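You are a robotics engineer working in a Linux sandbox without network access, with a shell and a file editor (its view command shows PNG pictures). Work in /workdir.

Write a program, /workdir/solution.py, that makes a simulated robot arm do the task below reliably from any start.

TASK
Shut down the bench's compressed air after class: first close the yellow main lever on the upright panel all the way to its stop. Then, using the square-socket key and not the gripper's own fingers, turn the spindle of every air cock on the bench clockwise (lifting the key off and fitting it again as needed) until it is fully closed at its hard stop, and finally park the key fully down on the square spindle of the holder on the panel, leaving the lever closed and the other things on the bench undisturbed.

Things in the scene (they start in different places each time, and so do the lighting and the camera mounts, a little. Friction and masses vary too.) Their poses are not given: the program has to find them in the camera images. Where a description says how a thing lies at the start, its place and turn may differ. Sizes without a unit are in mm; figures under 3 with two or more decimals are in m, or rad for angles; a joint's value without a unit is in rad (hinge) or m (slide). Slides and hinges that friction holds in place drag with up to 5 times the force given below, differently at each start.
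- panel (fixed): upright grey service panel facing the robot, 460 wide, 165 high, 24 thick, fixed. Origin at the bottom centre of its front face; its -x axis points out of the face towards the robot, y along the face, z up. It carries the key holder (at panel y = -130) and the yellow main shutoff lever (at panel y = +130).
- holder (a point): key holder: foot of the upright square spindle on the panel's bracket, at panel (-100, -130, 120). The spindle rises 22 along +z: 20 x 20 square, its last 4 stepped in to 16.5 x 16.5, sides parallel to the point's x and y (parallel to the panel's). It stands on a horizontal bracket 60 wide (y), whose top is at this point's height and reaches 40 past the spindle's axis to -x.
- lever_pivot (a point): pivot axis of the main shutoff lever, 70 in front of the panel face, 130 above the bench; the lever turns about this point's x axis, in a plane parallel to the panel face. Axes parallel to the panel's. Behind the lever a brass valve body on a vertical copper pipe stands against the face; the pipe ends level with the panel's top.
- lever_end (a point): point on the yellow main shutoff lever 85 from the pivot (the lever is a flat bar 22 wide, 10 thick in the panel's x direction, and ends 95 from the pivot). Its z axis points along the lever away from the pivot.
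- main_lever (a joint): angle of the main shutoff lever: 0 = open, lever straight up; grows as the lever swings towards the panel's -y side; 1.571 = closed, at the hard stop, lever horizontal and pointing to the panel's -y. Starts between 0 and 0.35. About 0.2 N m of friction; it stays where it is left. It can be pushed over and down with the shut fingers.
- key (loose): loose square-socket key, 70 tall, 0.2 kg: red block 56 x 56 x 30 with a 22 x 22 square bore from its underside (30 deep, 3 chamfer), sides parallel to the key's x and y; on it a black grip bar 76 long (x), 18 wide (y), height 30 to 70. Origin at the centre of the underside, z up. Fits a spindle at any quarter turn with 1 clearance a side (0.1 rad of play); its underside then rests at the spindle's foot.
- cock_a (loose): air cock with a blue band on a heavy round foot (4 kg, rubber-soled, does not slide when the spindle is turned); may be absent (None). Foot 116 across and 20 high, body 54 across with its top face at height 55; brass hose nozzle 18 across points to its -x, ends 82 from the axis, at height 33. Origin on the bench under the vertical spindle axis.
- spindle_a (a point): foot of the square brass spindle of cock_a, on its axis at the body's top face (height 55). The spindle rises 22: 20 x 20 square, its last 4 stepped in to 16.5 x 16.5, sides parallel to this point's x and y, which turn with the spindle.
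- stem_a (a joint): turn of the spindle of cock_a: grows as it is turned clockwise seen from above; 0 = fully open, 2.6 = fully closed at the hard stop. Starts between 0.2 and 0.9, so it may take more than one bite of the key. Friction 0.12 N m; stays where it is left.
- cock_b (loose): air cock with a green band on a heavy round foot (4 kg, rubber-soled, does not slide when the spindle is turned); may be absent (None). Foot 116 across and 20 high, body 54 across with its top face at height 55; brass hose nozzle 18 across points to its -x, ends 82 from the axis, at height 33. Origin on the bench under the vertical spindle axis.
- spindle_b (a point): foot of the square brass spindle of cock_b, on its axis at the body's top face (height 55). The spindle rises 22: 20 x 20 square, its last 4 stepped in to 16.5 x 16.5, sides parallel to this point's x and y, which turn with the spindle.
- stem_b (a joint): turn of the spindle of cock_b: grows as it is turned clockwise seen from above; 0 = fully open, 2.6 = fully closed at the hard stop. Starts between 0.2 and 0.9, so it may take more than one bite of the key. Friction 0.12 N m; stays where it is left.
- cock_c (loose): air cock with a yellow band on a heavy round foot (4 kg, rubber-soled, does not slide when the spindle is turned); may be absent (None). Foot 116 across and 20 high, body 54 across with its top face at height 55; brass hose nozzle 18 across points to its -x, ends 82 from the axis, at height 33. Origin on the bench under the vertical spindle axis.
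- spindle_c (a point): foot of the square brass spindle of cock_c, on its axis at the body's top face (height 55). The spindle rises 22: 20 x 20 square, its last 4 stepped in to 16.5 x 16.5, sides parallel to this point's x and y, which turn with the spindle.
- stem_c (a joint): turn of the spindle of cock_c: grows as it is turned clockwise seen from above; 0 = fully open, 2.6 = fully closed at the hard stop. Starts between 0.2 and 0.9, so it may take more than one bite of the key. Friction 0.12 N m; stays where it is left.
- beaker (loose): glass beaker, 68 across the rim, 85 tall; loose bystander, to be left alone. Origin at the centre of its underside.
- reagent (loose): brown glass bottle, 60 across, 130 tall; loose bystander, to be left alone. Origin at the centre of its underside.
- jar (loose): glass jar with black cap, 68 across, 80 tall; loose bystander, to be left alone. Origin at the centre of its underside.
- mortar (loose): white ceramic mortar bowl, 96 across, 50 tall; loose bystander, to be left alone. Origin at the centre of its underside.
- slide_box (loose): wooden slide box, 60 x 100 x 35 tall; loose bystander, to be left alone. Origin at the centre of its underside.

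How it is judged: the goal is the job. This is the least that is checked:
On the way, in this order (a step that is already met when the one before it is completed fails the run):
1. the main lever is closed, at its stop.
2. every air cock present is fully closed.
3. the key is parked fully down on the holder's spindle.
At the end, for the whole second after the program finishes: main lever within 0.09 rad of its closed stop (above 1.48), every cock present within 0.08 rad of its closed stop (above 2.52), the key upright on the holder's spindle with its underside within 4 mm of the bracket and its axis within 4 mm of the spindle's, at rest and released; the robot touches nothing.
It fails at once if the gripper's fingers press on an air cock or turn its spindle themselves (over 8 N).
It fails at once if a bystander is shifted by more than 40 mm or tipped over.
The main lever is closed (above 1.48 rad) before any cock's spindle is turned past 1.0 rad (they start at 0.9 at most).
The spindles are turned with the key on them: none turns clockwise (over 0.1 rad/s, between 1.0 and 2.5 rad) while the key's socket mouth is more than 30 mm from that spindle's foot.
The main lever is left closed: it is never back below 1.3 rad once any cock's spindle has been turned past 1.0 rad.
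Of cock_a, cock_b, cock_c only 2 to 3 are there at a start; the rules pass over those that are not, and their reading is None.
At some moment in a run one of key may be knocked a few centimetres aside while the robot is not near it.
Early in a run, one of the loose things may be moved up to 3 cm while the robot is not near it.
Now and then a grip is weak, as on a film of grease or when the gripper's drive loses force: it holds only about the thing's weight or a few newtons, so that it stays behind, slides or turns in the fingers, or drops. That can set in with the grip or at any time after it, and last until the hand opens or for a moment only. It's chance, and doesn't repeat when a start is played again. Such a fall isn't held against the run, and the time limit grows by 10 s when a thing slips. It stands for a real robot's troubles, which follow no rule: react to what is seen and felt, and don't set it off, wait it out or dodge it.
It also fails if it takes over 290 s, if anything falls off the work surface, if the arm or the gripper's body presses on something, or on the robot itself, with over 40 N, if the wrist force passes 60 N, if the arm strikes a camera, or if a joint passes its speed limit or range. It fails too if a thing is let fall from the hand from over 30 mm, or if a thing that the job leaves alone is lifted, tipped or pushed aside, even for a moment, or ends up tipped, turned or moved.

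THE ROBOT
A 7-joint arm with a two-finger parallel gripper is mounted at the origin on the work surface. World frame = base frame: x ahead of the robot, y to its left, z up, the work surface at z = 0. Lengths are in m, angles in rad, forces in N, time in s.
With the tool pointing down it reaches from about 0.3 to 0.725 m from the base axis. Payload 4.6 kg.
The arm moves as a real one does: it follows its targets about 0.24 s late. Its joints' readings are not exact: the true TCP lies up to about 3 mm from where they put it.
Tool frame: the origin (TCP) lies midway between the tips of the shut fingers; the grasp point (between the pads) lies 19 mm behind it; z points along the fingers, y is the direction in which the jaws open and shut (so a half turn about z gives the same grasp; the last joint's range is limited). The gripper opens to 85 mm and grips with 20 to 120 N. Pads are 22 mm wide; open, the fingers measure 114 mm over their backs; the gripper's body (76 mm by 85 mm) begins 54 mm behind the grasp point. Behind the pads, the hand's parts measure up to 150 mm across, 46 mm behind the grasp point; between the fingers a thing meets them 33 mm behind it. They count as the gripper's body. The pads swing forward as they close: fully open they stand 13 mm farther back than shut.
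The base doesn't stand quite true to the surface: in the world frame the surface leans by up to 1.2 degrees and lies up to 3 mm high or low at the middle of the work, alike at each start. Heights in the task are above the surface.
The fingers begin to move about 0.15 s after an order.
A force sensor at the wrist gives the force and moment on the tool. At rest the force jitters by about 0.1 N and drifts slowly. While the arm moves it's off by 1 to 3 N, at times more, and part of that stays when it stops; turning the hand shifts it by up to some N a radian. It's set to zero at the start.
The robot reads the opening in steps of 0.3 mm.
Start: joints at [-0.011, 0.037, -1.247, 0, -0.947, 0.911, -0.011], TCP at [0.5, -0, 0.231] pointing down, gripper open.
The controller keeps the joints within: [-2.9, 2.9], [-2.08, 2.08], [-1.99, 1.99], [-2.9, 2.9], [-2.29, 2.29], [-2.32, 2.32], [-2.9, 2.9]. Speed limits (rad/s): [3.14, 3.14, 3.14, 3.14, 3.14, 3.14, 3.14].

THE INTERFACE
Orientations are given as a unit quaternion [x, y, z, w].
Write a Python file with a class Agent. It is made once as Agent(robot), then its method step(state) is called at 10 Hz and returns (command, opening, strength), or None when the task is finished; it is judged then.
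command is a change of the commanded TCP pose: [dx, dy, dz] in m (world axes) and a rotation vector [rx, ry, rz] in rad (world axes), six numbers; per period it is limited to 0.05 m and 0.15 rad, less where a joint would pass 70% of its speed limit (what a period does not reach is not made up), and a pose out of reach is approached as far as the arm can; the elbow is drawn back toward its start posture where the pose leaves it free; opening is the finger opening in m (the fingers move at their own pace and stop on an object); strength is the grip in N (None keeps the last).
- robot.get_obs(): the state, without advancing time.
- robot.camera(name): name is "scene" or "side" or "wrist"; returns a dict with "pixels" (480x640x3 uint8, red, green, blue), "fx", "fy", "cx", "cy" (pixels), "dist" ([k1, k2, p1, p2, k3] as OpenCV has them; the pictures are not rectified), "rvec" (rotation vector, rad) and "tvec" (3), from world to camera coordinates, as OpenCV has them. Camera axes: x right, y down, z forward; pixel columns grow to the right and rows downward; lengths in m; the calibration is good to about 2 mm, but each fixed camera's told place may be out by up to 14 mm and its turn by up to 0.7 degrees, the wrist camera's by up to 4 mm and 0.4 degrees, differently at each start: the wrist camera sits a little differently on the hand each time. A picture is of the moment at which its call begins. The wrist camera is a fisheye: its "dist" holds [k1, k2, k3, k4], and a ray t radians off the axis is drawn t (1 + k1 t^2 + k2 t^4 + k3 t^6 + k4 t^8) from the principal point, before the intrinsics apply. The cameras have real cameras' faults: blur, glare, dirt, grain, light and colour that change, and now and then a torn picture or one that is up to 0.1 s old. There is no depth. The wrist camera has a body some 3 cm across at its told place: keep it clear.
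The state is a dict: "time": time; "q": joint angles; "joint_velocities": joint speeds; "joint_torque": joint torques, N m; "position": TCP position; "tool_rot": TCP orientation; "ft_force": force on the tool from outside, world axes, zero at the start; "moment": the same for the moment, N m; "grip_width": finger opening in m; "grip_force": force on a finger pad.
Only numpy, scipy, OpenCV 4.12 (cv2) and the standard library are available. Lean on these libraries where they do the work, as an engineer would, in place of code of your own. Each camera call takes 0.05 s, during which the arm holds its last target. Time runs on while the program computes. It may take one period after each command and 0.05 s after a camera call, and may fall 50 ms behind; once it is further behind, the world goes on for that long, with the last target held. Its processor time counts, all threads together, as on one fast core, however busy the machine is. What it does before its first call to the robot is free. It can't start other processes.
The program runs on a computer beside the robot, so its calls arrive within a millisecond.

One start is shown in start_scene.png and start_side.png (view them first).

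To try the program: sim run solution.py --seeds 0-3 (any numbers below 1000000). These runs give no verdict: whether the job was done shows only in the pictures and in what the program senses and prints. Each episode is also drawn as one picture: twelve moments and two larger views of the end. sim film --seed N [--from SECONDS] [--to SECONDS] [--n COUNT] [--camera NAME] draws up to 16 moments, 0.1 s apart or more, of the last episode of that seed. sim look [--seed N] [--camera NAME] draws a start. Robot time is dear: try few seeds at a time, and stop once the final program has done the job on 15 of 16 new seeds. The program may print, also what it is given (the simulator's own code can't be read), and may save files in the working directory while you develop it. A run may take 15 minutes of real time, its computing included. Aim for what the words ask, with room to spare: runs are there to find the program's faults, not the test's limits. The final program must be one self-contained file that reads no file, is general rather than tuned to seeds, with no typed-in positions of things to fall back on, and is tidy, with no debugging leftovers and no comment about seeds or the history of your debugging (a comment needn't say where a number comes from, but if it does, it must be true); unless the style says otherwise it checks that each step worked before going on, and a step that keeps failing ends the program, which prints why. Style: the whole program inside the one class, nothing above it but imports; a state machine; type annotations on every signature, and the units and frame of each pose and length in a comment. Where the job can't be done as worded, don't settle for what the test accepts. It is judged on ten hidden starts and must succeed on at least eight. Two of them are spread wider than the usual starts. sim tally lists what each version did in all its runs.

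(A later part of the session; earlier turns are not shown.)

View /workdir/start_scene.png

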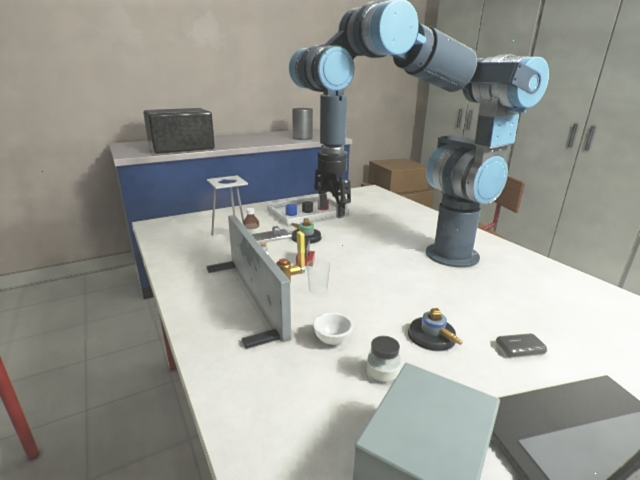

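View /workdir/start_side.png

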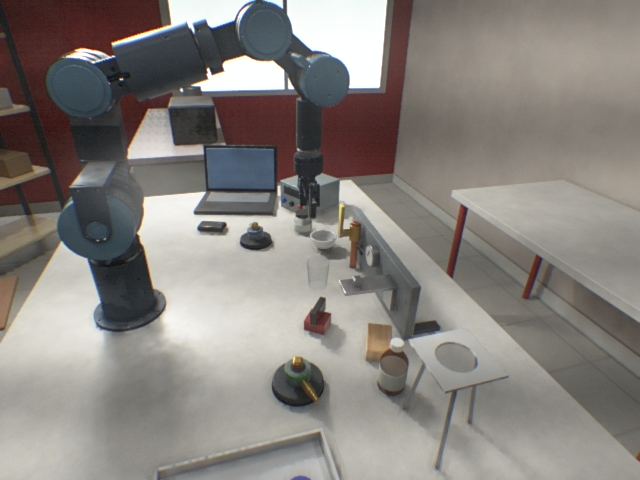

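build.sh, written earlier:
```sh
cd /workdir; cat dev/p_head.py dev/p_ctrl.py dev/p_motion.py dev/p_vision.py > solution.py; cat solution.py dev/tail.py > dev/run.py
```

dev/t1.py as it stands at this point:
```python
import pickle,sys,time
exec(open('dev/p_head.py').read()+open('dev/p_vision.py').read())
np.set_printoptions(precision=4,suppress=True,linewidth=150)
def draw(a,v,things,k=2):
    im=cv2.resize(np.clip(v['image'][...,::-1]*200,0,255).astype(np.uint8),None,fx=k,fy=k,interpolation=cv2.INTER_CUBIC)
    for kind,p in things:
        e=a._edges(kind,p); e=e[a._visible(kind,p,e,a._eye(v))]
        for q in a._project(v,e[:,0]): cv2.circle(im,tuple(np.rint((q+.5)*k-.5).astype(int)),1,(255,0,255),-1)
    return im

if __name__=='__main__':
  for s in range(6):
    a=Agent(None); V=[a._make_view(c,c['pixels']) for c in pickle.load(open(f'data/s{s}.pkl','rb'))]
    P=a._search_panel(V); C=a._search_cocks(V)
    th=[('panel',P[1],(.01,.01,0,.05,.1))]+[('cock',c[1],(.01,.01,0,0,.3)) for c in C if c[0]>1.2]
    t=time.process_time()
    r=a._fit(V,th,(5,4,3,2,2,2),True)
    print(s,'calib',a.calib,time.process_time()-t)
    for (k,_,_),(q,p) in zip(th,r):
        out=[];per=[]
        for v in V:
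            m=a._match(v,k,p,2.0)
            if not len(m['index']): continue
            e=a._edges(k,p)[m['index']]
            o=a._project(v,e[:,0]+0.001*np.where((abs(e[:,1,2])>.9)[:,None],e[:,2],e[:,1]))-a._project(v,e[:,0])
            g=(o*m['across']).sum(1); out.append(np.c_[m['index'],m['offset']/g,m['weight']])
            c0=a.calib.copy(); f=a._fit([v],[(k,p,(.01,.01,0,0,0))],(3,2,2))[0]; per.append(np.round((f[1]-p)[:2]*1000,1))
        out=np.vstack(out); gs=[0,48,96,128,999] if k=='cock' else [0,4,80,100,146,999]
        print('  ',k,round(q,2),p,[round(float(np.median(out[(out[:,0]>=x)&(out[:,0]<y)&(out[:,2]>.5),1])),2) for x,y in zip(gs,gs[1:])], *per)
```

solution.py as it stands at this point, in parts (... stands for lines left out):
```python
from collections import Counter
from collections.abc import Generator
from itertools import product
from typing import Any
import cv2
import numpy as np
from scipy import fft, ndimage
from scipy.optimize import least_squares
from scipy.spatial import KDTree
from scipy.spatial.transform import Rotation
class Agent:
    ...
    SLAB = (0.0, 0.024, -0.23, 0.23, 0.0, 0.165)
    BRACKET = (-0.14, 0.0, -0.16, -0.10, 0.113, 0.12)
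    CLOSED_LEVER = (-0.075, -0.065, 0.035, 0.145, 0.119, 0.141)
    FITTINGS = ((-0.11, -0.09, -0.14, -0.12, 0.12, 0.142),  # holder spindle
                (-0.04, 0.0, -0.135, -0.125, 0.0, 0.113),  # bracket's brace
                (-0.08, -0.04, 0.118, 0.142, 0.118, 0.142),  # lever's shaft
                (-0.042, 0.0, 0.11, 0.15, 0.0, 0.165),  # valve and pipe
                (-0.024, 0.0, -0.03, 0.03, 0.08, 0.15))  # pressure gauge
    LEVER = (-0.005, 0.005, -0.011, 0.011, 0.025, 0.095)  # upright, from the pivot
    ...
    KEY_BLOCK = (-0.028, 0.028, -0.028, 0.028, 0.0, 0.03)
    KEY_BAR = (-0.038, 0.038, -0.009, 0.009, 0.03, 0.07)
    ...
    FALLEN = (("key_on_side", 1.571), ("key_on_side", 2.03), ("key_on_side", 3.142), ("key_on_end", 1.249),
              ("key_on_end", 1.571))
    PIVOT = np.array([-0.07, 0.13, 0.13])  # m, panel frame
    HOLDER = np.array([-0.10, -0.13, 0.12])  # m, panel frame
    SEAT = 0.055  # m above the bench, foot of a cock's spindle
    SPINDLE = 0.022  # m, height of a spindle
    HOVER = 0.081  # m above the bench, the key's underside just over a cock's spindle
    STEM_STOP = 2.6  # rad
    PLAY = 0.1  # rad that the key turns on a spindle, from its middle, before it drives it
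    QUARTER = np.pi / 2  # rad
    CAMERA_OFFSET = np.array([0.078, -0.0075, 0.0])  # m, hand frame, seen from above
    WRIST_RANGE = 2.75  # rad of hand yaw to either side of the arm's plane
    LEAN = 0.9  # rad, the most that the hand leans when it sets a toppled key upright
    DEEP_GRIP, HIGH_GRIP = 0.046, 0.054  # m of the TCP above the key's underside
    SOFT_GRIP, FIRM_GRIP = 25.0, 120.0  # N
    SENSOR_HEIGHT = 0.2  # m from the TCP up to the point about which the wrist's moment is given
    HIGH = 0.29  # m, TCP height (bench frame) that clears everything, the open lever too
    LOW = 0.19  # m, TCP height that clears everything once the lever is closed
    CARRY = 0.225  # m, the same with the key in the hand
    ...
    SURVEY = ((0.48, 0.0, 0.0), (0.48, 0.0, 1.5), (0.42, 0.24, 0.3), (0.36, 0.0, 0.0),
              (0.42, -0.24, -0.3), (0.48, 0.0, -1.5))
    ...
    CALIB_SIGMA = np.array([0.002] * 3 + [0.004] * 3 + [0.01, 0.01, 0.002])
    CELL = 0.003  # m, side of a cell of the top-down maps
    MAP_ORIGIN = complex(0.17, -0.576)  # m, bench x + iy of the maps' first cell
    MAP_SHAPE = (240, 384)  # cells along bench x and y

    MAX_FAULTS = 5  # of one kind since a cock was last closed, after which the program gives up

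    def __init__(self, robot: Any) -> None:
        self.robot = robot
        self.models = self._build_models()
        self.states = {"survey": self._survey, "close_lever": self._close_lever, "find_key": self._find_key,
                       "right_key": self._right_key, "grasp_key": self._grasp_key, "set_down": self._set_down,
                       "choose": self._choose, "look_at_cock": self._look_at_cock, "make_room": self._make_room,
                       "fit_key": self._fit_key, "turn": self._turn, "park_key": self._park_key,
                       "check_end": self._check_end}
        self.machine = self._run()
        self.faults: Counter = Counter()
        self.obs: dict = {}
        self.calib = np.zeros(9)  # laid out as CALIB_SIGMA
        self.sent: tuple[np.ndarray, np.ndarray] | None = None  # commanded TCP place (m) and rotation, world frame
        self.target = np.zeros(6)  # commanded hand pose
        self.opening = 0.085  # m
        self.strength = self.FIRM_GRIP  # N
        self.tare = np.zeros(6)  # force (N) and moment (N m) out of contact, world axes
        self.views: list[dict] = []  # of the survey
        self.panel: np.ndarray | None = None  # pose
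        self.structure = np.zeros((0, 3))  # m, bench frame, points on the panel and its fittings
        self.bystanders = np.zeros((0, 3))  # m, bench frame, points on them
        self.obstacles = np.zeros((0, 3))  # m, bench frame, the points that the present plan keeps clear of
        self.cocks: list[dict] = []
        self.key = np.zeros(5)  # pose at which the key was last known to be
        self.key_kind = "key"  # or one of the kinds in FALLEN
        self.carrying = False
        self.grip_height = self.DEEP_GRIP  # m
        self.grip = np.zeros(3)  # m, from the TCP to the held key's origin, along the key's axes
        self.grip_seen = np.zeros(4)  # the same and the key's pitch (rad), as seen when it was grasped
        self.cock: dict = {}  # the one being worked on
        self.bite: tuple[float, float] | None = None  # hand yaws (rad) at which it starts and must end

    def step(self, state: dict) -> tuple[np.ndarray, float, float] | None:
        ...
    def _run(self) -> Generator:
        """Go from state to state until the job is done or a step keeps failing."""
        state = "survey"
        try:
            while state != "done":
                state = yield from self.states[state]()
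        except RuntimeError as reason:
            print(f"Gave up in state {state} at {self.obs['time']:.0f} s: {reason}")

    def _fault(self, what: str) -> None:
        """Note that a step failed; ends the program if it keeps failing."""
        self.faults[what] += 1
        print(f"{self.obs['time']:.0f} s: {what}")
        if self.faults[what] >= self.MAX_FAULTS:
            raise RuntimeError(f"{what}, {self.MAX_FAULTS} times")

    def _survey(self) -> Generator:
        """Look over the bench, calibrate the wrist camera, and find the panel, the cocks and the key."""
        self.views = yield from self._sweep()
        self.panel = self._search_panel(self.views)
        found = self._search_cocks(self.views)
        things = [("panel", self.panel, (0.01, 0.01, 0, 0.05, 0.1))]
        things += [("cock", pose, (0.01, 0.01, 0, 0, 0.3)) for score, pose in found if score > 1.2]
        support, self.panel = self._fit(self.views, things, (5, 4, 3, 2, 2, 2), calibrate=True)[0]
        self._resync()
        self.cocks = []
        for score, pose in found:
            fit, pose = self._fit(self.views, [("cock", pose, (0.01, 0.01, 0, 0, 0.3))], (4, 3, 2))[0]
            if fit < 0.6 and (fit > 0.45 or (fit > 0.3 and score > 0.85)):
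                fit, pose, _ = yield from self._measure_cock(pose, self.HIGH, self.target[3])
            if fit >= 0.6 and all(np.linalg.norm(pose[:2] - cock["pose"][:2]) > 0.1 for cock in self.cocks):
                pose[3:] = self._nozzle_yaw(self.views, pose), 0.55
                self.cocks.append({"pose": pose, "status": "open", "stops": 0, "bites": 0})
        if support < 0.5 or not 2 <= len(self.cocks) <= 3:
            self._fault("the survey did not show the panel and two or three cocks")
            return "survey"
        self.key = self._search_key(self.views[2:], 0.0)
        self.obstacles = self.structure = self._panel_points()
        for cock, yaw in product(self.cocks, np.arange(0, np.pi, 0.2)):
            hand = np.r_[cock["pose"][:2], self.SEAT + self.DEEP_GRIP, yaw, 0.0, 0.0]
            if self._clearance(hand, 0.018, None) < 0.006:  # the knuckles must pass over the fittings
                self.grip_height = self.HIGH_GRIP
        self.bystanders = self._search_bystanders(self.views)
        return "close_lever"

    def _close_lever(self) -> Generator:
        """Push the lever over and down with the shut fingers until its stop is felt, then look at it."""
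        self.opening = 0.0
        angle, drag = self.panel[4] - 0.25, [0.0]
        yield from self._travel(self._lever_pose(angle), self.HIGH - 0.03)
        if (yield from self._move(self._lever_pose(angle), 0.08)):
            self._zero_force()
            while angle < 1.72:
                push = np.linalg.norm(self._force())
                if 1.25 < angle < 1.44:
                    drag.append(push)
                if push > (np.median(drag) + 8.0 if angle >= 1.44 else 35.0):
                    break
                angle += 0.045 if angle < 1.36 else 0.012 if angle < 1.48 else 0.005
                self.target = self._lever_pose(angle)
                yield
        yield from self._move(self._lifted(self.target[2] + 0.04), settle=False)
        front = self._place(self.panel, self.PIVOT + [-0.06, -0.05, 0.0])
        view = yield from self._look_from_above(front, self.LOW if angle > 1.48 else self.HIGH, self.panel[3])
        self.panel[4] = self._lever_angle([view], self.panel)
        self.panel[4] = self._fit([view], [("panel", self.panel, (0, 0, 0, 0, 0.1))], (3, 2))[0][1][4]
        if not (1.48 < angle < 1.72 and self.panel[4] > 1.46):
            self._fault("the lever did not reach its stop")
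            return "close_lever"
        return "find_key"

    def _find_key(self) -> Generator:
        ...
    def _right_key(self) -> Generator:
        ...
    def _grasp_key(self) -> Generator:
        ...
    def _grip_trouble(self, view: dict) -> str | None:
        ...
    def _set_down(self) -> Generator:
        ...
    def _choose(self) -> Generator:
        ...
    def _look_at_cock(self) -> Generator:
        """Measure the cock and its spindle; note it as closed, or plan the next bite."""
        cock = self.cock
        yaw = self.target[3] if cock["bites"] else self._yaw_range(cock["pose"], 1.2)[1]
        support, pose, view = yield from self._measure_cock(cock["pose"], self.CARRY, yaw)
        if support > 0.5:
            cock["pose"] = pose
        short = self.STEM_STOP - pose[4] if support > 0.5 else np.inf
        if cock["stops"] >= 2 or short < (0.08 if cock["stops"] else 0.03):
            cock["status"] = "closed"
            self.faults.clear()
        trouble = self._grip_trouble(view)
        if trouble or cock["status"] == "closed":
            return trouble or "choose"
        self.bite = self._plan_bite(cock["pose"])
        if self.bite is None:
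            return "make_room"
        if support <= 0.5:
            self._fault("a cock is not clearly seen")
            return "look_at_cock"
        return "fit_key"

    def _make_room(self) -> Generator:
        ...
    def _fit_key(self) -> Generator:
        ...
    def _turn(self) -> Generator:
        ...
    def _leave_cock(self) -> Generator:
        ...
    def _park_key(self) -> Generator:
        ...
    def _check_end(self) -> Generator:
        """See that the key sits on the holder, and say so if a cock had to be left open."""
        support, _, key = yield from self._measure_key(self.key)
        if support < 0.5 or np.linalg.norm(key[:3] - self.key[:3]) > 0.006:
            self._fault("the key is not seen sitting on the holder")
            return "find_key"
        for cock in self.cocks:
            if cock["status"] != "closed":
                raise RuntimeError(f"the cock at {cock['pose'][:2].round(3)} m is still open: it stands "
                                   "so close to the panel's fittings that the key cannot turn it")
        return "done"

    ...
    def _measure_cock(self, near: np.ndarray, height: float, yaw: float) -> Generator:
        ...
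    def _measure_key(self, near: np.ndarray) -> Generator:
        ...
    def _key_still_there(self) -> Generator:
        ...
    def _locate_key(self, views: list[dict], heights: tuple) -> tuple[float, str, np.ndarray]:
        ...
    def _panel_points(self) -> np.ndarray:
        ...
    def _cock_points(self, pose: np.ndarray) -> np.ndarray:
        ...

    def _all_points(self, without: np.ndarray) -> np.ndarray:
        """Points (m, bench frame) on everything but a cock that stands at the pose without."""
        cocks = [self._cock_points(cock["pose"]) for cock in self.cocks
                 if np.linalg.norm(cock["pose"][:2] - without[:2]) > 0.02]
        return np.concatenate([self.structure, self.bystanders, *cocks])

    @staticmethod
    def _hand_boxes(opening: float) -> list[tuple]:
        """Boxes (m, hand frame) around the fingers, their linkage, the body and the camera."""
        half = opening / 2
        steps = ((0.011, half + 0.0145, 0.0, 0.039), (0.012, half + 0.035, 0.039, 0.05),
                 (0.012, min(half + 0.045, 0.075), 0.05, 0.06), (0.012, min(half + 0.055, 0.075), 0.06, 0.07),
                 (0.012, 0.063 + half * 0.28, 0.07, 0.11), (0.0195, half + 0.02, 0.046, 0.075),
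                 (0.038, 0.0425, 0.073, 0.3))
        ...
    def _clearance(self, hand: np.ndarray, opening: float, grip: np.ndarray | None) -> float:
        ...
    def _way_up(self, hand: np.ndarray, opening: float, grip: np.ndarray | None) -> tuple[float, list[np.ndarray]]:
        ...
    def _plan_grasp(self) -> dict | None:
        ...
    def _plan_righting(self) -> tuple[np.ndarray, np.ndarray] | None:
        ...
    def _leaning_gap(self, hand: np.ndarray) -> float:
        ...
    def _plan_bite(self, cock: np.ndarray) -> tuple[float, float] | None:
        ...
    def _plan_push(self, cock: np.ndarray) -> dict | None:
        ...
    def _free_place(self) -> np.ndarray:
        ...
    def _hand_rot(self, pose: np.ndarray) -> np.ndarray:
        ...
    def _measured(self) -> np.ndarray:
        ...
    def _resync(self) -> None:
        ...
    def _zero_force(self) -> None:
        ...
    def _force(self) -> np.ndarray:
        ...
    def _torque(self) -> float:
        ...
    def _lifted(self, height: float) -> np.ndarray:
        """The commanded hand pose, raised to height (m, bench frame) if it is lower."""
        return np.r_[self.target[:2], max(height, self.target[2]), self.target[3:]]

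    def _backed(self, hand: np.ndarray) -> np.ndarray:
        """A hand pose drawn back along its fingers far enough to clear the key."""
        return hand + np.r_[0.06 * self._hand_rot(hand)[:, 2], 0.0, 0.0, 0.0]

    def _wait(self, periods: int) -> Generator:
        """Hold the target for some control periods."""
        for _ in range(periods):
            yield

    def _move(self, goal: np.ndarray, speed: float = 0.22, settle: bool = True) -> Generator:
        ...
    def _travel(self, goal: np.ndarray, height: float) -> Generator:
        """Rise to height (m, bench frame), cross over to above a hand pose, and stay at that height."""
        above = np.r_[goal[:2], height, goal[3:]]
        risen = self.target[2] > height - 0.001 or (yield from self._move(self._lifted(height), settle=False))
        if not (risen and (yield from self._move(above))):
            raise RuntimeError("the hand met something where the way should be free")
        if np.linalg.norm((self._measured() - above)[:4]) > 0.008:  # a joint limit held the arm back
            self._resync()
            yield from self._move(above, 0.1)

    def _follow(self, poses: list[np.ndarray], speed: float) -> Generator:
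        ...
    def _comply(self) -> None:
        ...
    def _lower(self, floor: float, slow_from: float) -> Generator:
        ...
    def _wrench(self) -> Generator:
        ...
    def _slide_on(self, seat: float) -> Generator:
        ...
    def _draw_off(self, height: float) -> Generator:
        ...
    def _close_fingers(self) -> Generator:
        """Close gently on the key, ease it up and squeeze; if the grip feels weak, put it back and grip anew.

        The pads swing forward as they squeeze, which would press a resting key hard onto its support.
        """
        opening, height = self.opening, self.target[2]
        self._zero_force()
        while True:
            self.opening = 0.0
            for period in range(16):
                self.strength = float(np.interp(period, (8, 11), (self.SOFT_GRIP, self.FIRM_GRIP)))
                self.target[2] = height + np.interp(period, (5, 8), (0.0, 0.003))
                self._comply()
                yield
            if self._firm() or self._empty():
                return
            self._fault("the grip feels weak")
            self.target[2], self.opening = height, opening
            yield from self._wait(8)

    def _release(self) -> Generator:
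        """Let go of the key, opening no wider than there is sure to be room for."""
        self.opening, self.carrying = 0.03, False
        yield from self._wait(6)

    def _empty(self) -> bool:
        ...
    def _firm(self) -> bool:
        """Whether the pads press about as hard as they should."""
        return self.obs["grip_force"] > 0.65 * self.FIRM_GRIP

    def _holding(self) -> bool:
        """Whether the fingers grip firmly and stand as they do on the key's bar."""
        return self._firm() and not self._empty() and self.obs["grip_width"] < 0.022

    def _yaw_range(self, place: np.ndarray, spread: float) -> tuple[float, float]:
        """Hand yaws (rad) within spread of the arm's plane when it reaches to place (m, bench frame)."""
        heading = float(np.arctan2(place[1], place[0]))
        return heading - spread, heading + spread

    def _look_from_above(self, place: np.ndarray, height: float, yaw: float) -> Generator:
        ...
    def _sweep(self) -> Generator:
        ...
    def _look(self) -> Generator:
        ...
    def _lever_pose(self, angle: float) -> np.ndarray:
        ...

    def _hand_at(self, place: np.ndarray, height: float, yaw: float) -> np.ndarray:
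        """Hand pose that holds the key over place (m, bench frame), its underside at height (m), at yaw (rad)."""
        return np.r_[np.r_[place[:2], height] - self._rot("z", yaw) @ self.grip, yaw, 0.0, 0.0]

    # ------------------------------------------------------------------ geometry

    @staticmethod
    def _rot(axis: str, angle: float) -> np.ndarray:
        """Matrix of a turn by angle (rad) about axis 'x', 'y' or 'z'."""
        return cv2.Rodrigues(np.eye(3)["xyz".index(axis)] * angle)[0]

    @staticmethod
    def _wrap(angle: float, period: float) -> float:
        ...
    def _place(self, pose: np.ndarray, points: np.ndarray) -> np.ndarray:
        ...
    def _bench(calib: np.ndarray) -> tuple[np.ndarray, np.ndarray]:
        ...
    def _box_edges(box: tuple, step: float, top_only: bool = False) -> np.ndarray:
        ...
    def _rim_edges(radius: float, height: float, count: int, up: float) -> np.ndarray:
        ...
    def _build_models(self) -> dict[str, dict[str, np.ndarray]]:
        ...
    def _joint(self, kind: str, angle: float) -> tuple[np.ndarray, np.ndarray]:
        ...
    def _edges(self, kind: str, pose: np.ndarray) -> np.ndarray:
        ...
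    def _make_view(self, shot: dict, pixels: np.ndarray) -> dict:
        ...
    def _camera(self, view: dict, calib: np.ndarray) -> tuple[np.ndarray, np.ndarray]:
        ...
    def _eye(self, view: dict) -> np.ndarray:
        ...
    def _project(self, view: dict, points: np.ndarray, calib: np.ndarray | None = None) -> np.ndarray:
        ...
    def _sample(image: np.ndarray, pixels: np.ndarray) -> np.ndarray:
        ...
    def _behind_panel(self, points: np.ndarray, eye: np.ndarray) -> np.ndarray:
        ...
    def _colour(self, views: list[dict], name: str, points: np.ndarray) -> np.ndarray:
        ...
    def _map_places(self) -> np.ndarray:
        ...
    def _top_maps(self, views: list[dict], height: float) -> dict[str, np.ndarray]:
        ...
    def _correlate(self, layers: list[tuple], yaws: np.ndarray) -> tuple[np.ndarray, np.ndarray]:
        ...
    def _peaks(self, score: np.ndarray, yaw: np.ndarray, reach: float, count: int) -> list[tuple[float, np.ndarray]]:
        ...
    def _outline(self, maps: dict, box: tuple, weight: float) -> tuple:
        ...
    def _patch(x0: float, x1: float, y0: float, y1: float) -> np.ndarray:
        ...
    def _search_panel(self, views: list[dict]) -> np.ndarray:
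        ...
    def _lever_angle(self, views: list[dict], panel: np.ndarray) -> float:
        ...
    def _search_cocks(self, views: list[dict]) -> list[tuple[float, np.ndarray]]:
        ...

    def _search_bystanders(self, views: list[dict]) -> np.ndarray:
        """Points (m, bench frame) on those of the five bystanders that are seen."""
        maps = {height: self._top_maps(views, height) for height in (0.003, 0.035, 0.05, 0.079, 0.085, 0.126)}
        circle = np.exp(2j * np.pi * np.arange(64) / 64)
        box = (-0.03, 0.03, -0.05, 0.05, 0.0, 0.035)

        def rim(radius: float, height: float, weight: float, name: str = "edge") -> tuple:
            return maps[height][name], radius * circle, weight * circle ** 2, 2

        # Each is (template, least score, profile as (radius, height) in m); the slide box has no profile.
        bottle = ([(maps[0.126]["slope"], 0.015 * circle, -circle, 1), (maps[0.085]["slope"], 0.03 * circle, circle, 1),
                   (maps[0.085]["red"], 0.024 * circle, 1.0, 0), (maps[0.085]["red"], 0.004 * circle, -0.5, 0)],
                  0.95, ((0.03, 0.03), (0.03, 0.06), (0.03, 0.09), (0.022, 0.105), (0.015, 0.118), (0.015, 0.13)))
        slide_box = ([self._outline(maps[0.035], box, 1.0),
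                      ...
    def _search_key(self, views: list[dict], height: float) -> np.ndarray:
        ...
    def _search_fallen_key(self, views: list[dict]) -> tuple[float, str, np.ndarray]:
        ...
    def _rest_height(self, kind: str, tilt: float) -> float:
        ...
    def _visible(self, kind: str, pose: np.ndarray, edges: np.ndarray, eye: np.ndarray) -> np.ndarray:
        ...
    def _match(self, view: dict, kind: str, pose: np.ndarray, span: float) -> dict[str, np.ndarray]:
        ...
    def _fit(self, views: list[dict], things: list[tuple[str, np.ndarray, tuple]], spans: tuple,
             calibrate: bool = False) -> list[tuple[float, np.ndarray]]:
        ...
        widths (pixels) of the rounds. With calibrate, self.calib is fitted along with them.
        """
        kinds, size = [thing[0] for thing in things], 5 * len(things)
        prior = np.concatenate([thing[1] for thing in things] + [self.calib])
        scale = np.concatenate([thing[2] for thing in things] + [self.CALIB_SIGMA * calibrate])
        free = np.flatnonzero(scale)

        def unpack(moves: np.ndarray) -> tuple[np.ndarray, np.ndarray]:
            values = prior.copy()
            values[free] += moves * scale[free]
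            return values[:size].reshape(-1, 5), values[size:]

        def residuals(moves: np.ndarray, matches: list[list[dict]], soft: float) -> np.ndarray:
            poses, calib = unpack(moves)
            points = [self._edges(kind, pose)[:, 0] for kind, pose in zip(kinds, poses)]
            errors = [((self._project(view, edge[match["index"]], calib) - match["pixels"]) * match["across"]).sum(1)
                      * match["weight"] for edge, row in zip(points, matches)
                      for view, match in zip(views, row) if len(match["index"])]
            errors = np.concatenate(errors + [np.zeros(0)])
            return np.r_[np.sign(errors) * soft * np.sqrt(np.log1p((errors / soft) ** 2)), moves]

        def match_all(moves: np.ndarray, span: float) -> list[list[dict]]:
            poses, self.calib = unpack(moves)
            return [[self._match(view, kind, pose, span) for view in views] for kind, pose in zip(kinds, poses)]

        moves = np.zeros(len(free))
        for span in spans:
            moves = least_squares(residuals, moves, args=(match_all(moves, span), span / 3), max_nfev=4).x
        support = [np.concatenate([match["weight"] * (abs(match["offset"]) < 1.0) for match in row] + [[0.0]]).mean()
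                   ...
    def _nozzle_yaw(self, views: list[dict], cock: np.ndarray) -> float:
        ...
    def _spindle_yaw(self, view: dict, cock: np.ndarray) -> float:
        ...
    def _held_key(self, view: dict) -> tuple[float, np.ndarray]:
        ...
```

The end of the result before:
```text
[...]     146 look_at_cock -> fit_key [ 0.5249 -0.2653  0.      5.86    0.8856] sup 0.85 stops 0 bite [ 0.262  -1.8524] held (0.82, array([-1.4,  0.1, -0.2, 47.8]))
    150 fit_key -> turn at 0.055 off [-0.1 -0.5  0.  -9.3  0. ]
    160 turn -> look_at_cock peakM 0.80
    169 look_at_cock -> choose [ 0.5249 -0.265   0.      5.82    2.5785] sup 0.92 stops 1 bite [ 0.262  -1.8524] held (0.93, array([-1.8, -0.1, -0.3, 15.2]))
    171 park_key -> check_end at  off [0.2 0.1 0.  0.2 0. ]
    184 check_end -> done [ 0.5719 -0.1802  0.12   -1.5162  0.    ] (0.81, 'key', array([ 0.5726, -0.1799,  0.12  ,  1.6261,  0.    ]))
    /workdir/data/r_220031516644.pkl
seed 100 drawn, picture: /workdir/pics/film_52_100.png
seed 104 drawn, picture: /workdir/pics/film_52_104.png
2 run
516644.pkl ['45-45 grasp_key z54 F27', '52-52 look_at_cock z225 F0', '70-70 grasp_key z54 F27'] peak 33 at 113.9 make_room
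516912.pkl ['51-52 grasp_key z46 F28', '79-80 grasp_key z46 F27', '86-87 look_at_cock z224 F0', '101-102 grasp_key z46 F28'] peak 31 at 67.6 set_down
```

```bash
cd /workdir && cat solution.py - > dev/reach.py <<'E'

Base=Agent
class Agent(Base):
    def _run(s):
        np.set_printoptions(precision=3,suppress=True)
        d=np.array([np.cos(-.35),np.sin(-.35)])
        for h,p in ((0.29,0),(0.26,0),(0.26,-0.25),(0.225,0),(0.19,0)):
            yield from s._move(np.r_[0.66*d,h,-.35,p,0]); 
            yield from s._move(np.r_[0.82*d,h,-.35,p,0],0.12); m=s._measured(); print(h,p,'r=%.3f'%np.linalg.norm(m[:2]),m,np.array(s.obs['q'])); s._resync()
E
sim run dev/reach.py --seeds 106 | cut -c1-200
```

```text
seed 106: ran (20.0 s)
  peaks (forces smoothed over 0.04 s; joint_speed as a share of its limit): {'wrist_N': 0.85, 'joint_speed': 0.69}
  printed:
    0.29 0 r=0.758 [ 0.712 -0.26   0.261 -0.35  -0.045 -0.   ] [-0.357  1.148 -0.     0.    -0.001  1.947 -0.007]
    0.26 0 r=0.766 [ 0.719 -0.262  0.237 -0.35  -0.039  0.   ] [-0.357  1.18  -0.     0.001 -0.     1.922 -0.007]
    0.26 -0.25 r=0.830 [ 0.779 -0.284  0.245 -0.35  -0.214  0.   ] [-0.358  1.18  -0.     0.002 -0.002  1.746 -0.007]
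    0.225 0 r=0.775 [ 0.728 -0.266  0.209 -0.35  -0.034 -0.001] [-0.357  1.217 -0.    -0.    -0.001  1.889 -0.007]
    0.19 0 r=0.783 [ 0.736 -0.268  0.179 -0.35  -0.028  0.   ] [-0.357  1.256 -0.     0.001 -0.001  1.856 -0.007]
seed 106 drawn, picture: /workdir/pics/film_53_106.png
1 run
```

```bash
cd /workdir && python3 - <<'E'
def sub(f,a,b,n=1):
    s=open(f).read(); assert s.count(a)>=1,(f,a); open(f,'w').write(s.replace(a,b) if n==0 else s.replace(a,b,n))
c='dev/p_ctrl.py'; m='dev/p_motion.py'; h='dev/p_head.py'; v='dev/p_vision.py'
sub(m,'''        above = np.r_[goal[:2], height, goal[3:]]
        risen = self.target[2] > height - 0.001 or (yield from self._move(self._lifted(height), settle=False))
        if not (risen and (yield from self._move(above))):
            raise RuntimeError("the hand met something where the way should be free")
        if np.linalg.norm((self._measured() - above)[:4]) > 0.008:  # a joint limit held the arm back
            self._resync()
            yield from self._move(above, 0.1)
''','''        while True:
            above = np.r_[goal[:2], height, goal[3:]]
            risen = self.target[2] > height - 0.001 or (yield from self._move(self._lifted(height), settle=False))
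            if risen and (yield from self._move(above)):
                break
            self._fault("the hand met something where the way should be free")
            height += 0.02
        if self._held_back():
            self._resync()
            yield from self._move(above, 0.1)
        if self._held_back():
            self._resync()

    def _held_back(self) -> bool:
        """Whether a joint's limit or the arm's reach has kept the resting hand short of its target."""
        error = self._measured() - self.target
        return bool(np.linalg.norm(error[:3]) > 0.005 or abs(error[3:]).max() > 0.015)
''')
E
sh dev/build.sh; awk 'length>120{print FILENAME":"FNR": "$0}' dev/p_*.py; wc -l solution.py; python3 - <<'E'
import ast,re
s=open('/workdir/solution.py').read(); t=ast.parse(s)
print([type(n).__name__ for n in t.body])
for n in ast.walk(t):
    if isinstance(n,ast.Lambda): print('lambda',n.lineno)
    if isinstance(n,ast.FunctionDef):
        if n.returns is None or any(a.annotation is None and a.arg!='self' for a in n.args.args): print('annot',n.name)
        if not ast.get_docstring(n): print('nodoc',n.name)
        if len(re.findall(r'\b'+n.name+r'\b',s))<2: print('unused',n.name)
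        st={x.id for x in ast.walk(n) if isinstance(x,ast.Name) and isinstance(x.ctx,ast.Store)}|{a.arg for a in n.args.args}; ld={x.id for x in ast.walk(n) if isinstance(x,ast.Name) and isinstance(x.ctx,ast.Load)}
        if st-ld-{'_'}: print('unusedvar',n.name,st-ld-{'_'})
for c in set(re.findall(r'\b[A-Z][A-Z_]{2,}\b',s)):
    if s.count(c)<2: print('const',c)
for a in set(re.findall(r'self\.(\w+)',s)):
    if len(re.findall(r'\b'+a+r'\b',s))<2: print('attr',a)
E
python3 - <<'E'
import pickle,glob,os,numpy as np
# residual at the end of settled moves: largest error at each look
for f in sorted(glob.glob('/workdir/data/r_*.pkl'),key=os.path.getmtime)[-6:]:
    sh,log=pickle.load(open(f,'rb')); T=np.array([l[0] for l in log]); E=[]
    for s in sh:
        i=np.searchsorted(T,s['obs']['time']-1e-6)-1; e=log[i][3]-log[i][2]
        if s['tag'] not in('make_room',): E.append((np.linalg.norm(e[:3]),abs(e[3:]).max()))
    print(np.sort(E,0)[-3:].T.round(4).tolist())
E
```

```text
dev/p_vision.py:311:         fits = [self._fit(views, [(kind, pose, (0.01, 0.01, 0.003, 0.2, 0.05))], (6, 4, 3, 2))[0] for kind, pose in guesses]
1354 solution.py
['ImportFrom', 'ImportFrom', 'ImportFrom', 'ImportFrom', 'Import', 'Import', 'ImportFrom', 'ImportFrom', 'ImportFrom', 'ImportFrom', 'ClassDef']
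nodoc __init__
unused __init__
unusedvar _wait {'self'}
unusedvar _yaw_range {'self'}
unusedvar _make_view {'self'}
nodoc rim
nodoc unpack
nodoc residuals
nodoc match_all
const ZYX
[[0.0005, 0.0005, 0.0009], [0.0007, 0.0008, 0.0012]]
[[0.0005, 0.0005, 0.0007], [0.0008, 0.001, 0.0014]]
[[0.0006, 0.0006, 0.0008], [0.001, 0.0012, 0.0015]]
[[0.0004, 0.0005, 0.0008], [0.0008, 0.0008, 0.0009]]
[[0.0004, 0.0004, 0.0005], [0.0007, 0.0008, 0.001]]
[[0.0005, 0.0005, 0.0005], [0.001, 0.0054, 0.0054]]
```

```bash
cd /workdir && python3 - <<'E'
def sub(f,a,b,n=1):
    s=open(f).read(); assert s.count(a)>=1,(f,a); open(f,'w').write(s.replace(a,b) if n==0 else s.replace(a,b,n))
c='dev/p_ctrl.py'; m='dev/p_motion.py'; h='dev/p_head.py'; v='dev/p_vision.py'
sub(v,'''        fits = [self._fit(views, [(kind, pose, (0.01, 0.01, 0.003, 0.2, 0.05))], (6, 4, 3, 2))[0] for kind, pose in guesses]
''','''        fits = [self._fit(views, [(kind, pose, (0.01, 0.01, 0.003, 0.2, 0.05))], (6, 4, 3, 2))[0]
                for kind, pose in guesses]
''')
sub(v,'''name: str = "edge") -> tuple:
''','''name: str = "edge") -> tuple:
            """Template layer for a circular rim of radius (m) at height (m above the bench)."""
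''')
sub(v,'''        def unpack(moves: np.ndarray) -> tuple[np.ndarray, np.ndarray]:
''','''        def unpack(moves: np.ndarray) -> tuple[np.ndarray, np.ndarray]:
            """The poses and the calibration, for moves from the prior in units of sigma."""
''')
sub(v,'''soft: float) -> np.ndarray:
''','''soft: float) -> np.ndarray:
            """Edge errors (pixels, softened beyond soft), then the moves themselves as the prior's pull."""
''')
sub(v,'''span: float) -> list[list[dict]]:
''','''span: float) -> list[list[dict]]:
            """Matches of every thing in every view, within span (pixels)."""
''')
sub(m,'''    def _wait(self, periods''','''    @staticmethod
    def _wait(periods''')
sub(m,'''    def _yaw_range(self, place''','''    @staticmethod
    def _yaw_range(place''')
sub(h,'''    def __init__(self, robot: Any) -> None:
''','''    def __init__(self, robot: Any) -> None:
        """Set up the models and the machine; nothing is known yet of where things are."""
''')
sub(c,'''    def _fault(self, what: str) -> None:
        """Note that a step failed; ends the program if it keeps failing."""
        self.faults[what] += 1
        print(f"{self.obs['time']:.0f} s: {what}")
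''','''    def _report(self, what: str) -> None:
        """Print a line of the run's report."""
        print(f"{self.obs['time']:.0f} s: {what}")

    def _fault(self, what: str) -> None:
        """Note that a step failed; ends the program if it keeps failing."""
        self.faults[what] += 1
        self._report(what)
''')
sub(c,'''            print(f"Gave up in state {state} at {self.obs['time']:.0f} s: {reason}")''','''            self._report(f"gave up in state {state}: {reason}")''')
sub(c,'''            return "close_lever"
        return "find_key"''','''            return "close_lever"
        self._report(f"lever closed: stop felt, seen at {self.panel[4]:.2f} rad; {len(self.cocks)} cocks to close")
        return "find_key"''')
sub(c,'''            self.faults.clear()
''','''            self.faults.clear()
            self._report(f"cock closed: stop felt {cock['stops']} time(s), stem seen at {pose[4]:.2f} rad")
''')
sub(c,'''        for cock in self.cocks:
            if cock["status"] != "closed":''','''        self._report(f"key parked: seen {np.linalg.norm(key[:3] - self.key[:3]) * 1000:.1f} mm from the holder's foot")
        for cock in self.cocks:
            if cock["status"] != "closed":''')
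E
sh dev/build.sh; awk 'length>120{print FILENAME":"FNR": "$0}' dev/p_*.py; sim run solution.py --seeds 200-203 > o200.txt 2>&1; cut -c1-200 o200.txt
```

```text
seed 200: ran (134.91 s, 2.96 s of it while the program computed)
  peaks (forces smoothed over 0.04 s; joint_speed as a share of its limit): {'wrist_N': 23.19, 'joint_speed': 0.49}
  printed:
    29 s: lever closed: stop felt, seen at 1.56 rad; 3 cocks to close
    66 s: cock closed: stop felt 1 time(s), stem seen at 2.52 rad
    91 s: cock closed: stop felt 1 time(s), stem seen at 2.58 rad
    115 s: cock closed: stop felt 1 time(s), stem seen at 2.56 rad
    133 s: key parked: seen 0.8 mm from the holder's foot
seed 201: ran (164.99 s, 5.29 s of it while the program computed)
  peaks (forces smoothed over 0.04 s; joint_speed as a share of its limit): {'wrist_N': 32.49, 'joint_speed': 0.49}
  printed:
    29 s: lever closed: stop felt, seen at 1.53 rad; 2 cocks to close
    49 s: a cock stands too close to the panel's fittings for the key and is slid clear
    96 s: cock closed: stop felt 1 time(s), stem seen at 2.59 rad
    147 s: cock closed: stop felt 1 time(s), stem seen at 2.59 rad
    163 s: key parked: seen 1.5 mm from the holder's foot
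seed 202: ran (166.12 s, 3.47 s of it while the program computed)
  peaks (forces smoothed over 0.04 s; joint_speed as a share of its limit): {'wrist_N': 35.71, 'joint_speed': 0.55}
  printed:
    29 s: lever closed: stop felt, seen at 1.54 rad; 3 cocks to close
    100 s: cock closed: stop felt 1 time(s), stem seen at 2.63 rad
    124 s: cock closed: stop felt 1 time(s), stem seen at 2.61 rad
    148 s: cock closed: stop felt 1 time(s), stem seen at 2.61 rad
    164 s: key parked: seen 1.0 mm from the holder's foot
seed 203: ran (38.87 s, 5.22 s of it while the program computed)
  peaks (forces smoothed over 0.04 s; joint_speed as a share of its limit): {'wrist_N': 22.85, 'joint_speed': 0.49}
  printed:
    29 s: lever closed: stop felt, seen at 1.55 rad; 3 cocks to close
    35 s: gave up in state grasp_key: the hand cannot get at the key without hitting something
seed 200 drawn, picture: /workdir/pics/film_57_200.png
seed 201 drawn, picture: /workdir/pics/film_57_201.png
seed 202 drawn, picture: /workdir/pics/film_57_202.png
seed 203 drawn, picture: /workdir/pics/film_57_203.png
4 run
```

View /workdir/pics/film_57_203.png

```bash
cd /workdir && cat dev/run.py - > dev/stop.py <<'E'

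Logged=Agent
class Agent(Logged):
    def step(s,st):
        r=super().step(st)
        if r is not None and any(c['status']=='closed' for c in s.cocks): pickle.dump((s.shots,s.log),open(s.name,'wb')); print(s.name); return None
        if r is None: pickle.dump({k:getattr(s,k) for k in 'panel structure bystanders cocks key grip_height calib target views'.split()},open('/workdir/data/state.pkl','wb'))
        return r
E
sim run dev/stop.py --seeds 200,203 | cut -c1-220; cat dev/plotturn.py
```

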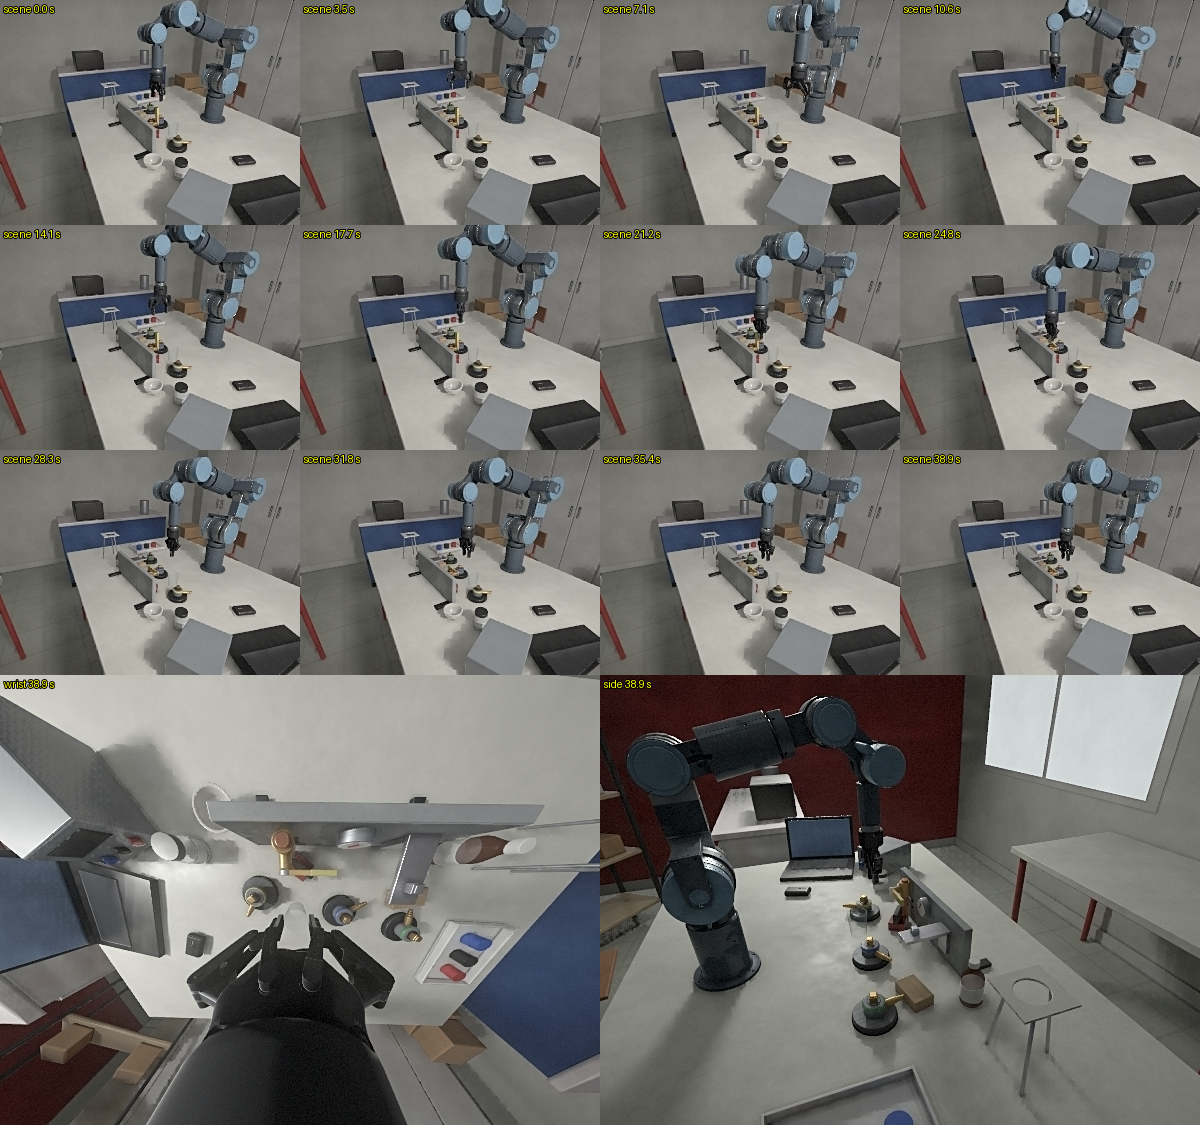

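```text
seed 200: ran (85.42 s, 2.37 s of it while the program computed)
  peaks (forces smoothed over 0.04 s; joint_speed as a share of its limit): {'wrist_N': 23.19, 'joint_speed': 0.49}
  printed:
    0 survey -> close_lever [ 0.6089 -0.0216  0.      0.0892  0.2552] calib [ 0.001  -0.0012 -0.001  -0.001  -0.0057 -0.0009 -0.0066  0.004   0.0006] cocks [[-0.11, -0.233], [-0.14, 0.249], [-0.049, 0.415]]
    29 s: lever closed: stop felt, seen at 1.56 rad; 3 cocks to close
    14 close_lever -> find_key 1.558
    29 find_key -> grasp_key [ 0.3857 -0.1319  0.      0.521   0.    ] (0.92, 'key', array([ 0.3857, -0.1319,  0.    ,  0.521 ,  0.    ]))
    40 s: the grip feels weak
    32 grasp_key -> choose [ 0.     0.    -0.046] [-0.0013  0.0003 -0.0496 -0.0014]
    47 look_at_cock -> fit_key [ 0.5206 -0.2635  0.      4.58    0.4231] sup 0.90 stops 0 bite [ 1.0153 -1.5616] held (0.84, array([  0.6,   0. ,  -3.2, -40.8]))
    49 fit_key -> turn at 0.055 off [ 0.4 -0.2  0.   4.9  0. ]
    58 turn -> look_at_cock peakM 0.31
    65 look_at_cock -> fit_key [ 0.5204 -0.2634  0.      4.58    2.4798] sup 0.93 stops 1 bite [-1.0414 -1.5616] held (0.82, array([ 0.4,  0. , -4.4, -7.8]))
    67 fit_key -> turn at 0.055 off [ 0.2 -0.5  0.   4.7  0. ]
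    77 turn -> look_at_cock peakM 0.56
    84 s: cock closed: stop felt 2 time(s), stem seen at 2.63 rad
    83 look_at_cock -> choose [ 0.5204 -0.2635  0.      4.58    2.626 ] sup 0.90 stops 2 bite [-1.0414 -1.5616] held (0.83, array([ 0.3,  0. , -4.3, -6.4]))
    /workdir/data/r_220421370933.pkl
seed 203: ran (38.94 s, 5.29 s of it while the program computed)
  peaks (forces smoothed over 0.04 s; joint_speed as a share of its limit): {'wrist_N': 22.92, 'joint_speed': 0.49}
  printed:
    0 survey -> close_lever [ 0.6187 -0.0444  0.      0.0586  0.0747] calib [ 0.0029  0.0004  0.001   0.0008 -0.0053  0.006  -0.0063  0.0009 -0.0009] cocks [[-0.205, -0.037], [-0.269, -0.267], [-0.144, 0.231]]
    29 s: lever closed: stop felt, seen at 1.54 rad; 3 cocks to close
    14 close_lever -> find_key 1.545
    29 find_key -> grasp_key [0.5512 0.0512 0.     1.0316 0.    ] (0.72, 'key', array([0.5512, 0.0512, 0.    , 1.0316, 0.    ]))
    35 s: gave up in state grasp_key: the hand cannot get at the key without hitting something
    /workdir/data/r_220421367642.pkl
seed 200 drawn, picture: /workdir/pics/film_59_200.png
seed 203 drawn, picture: /workdir/pics/film_59_203.png
2 run
import pickle,sys,numpy as np,cv2,itertools
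rows=[]
for f in sys.argv[1:]:
    sh,log=pickle.load(open(f,'rb')); ims=[]
    for tag,g in itertools.groupby(log,lambda l:l[1]):
        if tag!='turn' or len(ims)==3: continue
        g=list(g); im=np.full((260,640,3),255,np.uint8)
        for v in np.arange(0,1.3,.2): cv2.line(im,(0,int(230-v*180)),(640,int(230-v*180)),(220,220,220))
        for arr,col in (([l[4][5] for l in g],(0,0,255)),([(g[0][3][3]-l[3][3])/2.5 for l in g],(255,0,0)),([np.linalg.norm(l[4][:3]-g[4][4][:3])/25 for l in g],(0,160,0))):
            cv2.polylines(im,[np.array([(i*5,230-v*180) for i,v in enumerate(arr)],np.int32)],False,col)
        cv2.putText(im,f[-8:-4]+' %.0f'%g[0][0],(5,15),0,.5,(0,0,0)); ims.append(im)
    rows.append(np.hstack(ims+[np.zeros((260,640,3),np.uint8)]*(3-len(ims))))
cv2.imwrite('m0.png',np.vstack(rows))
```

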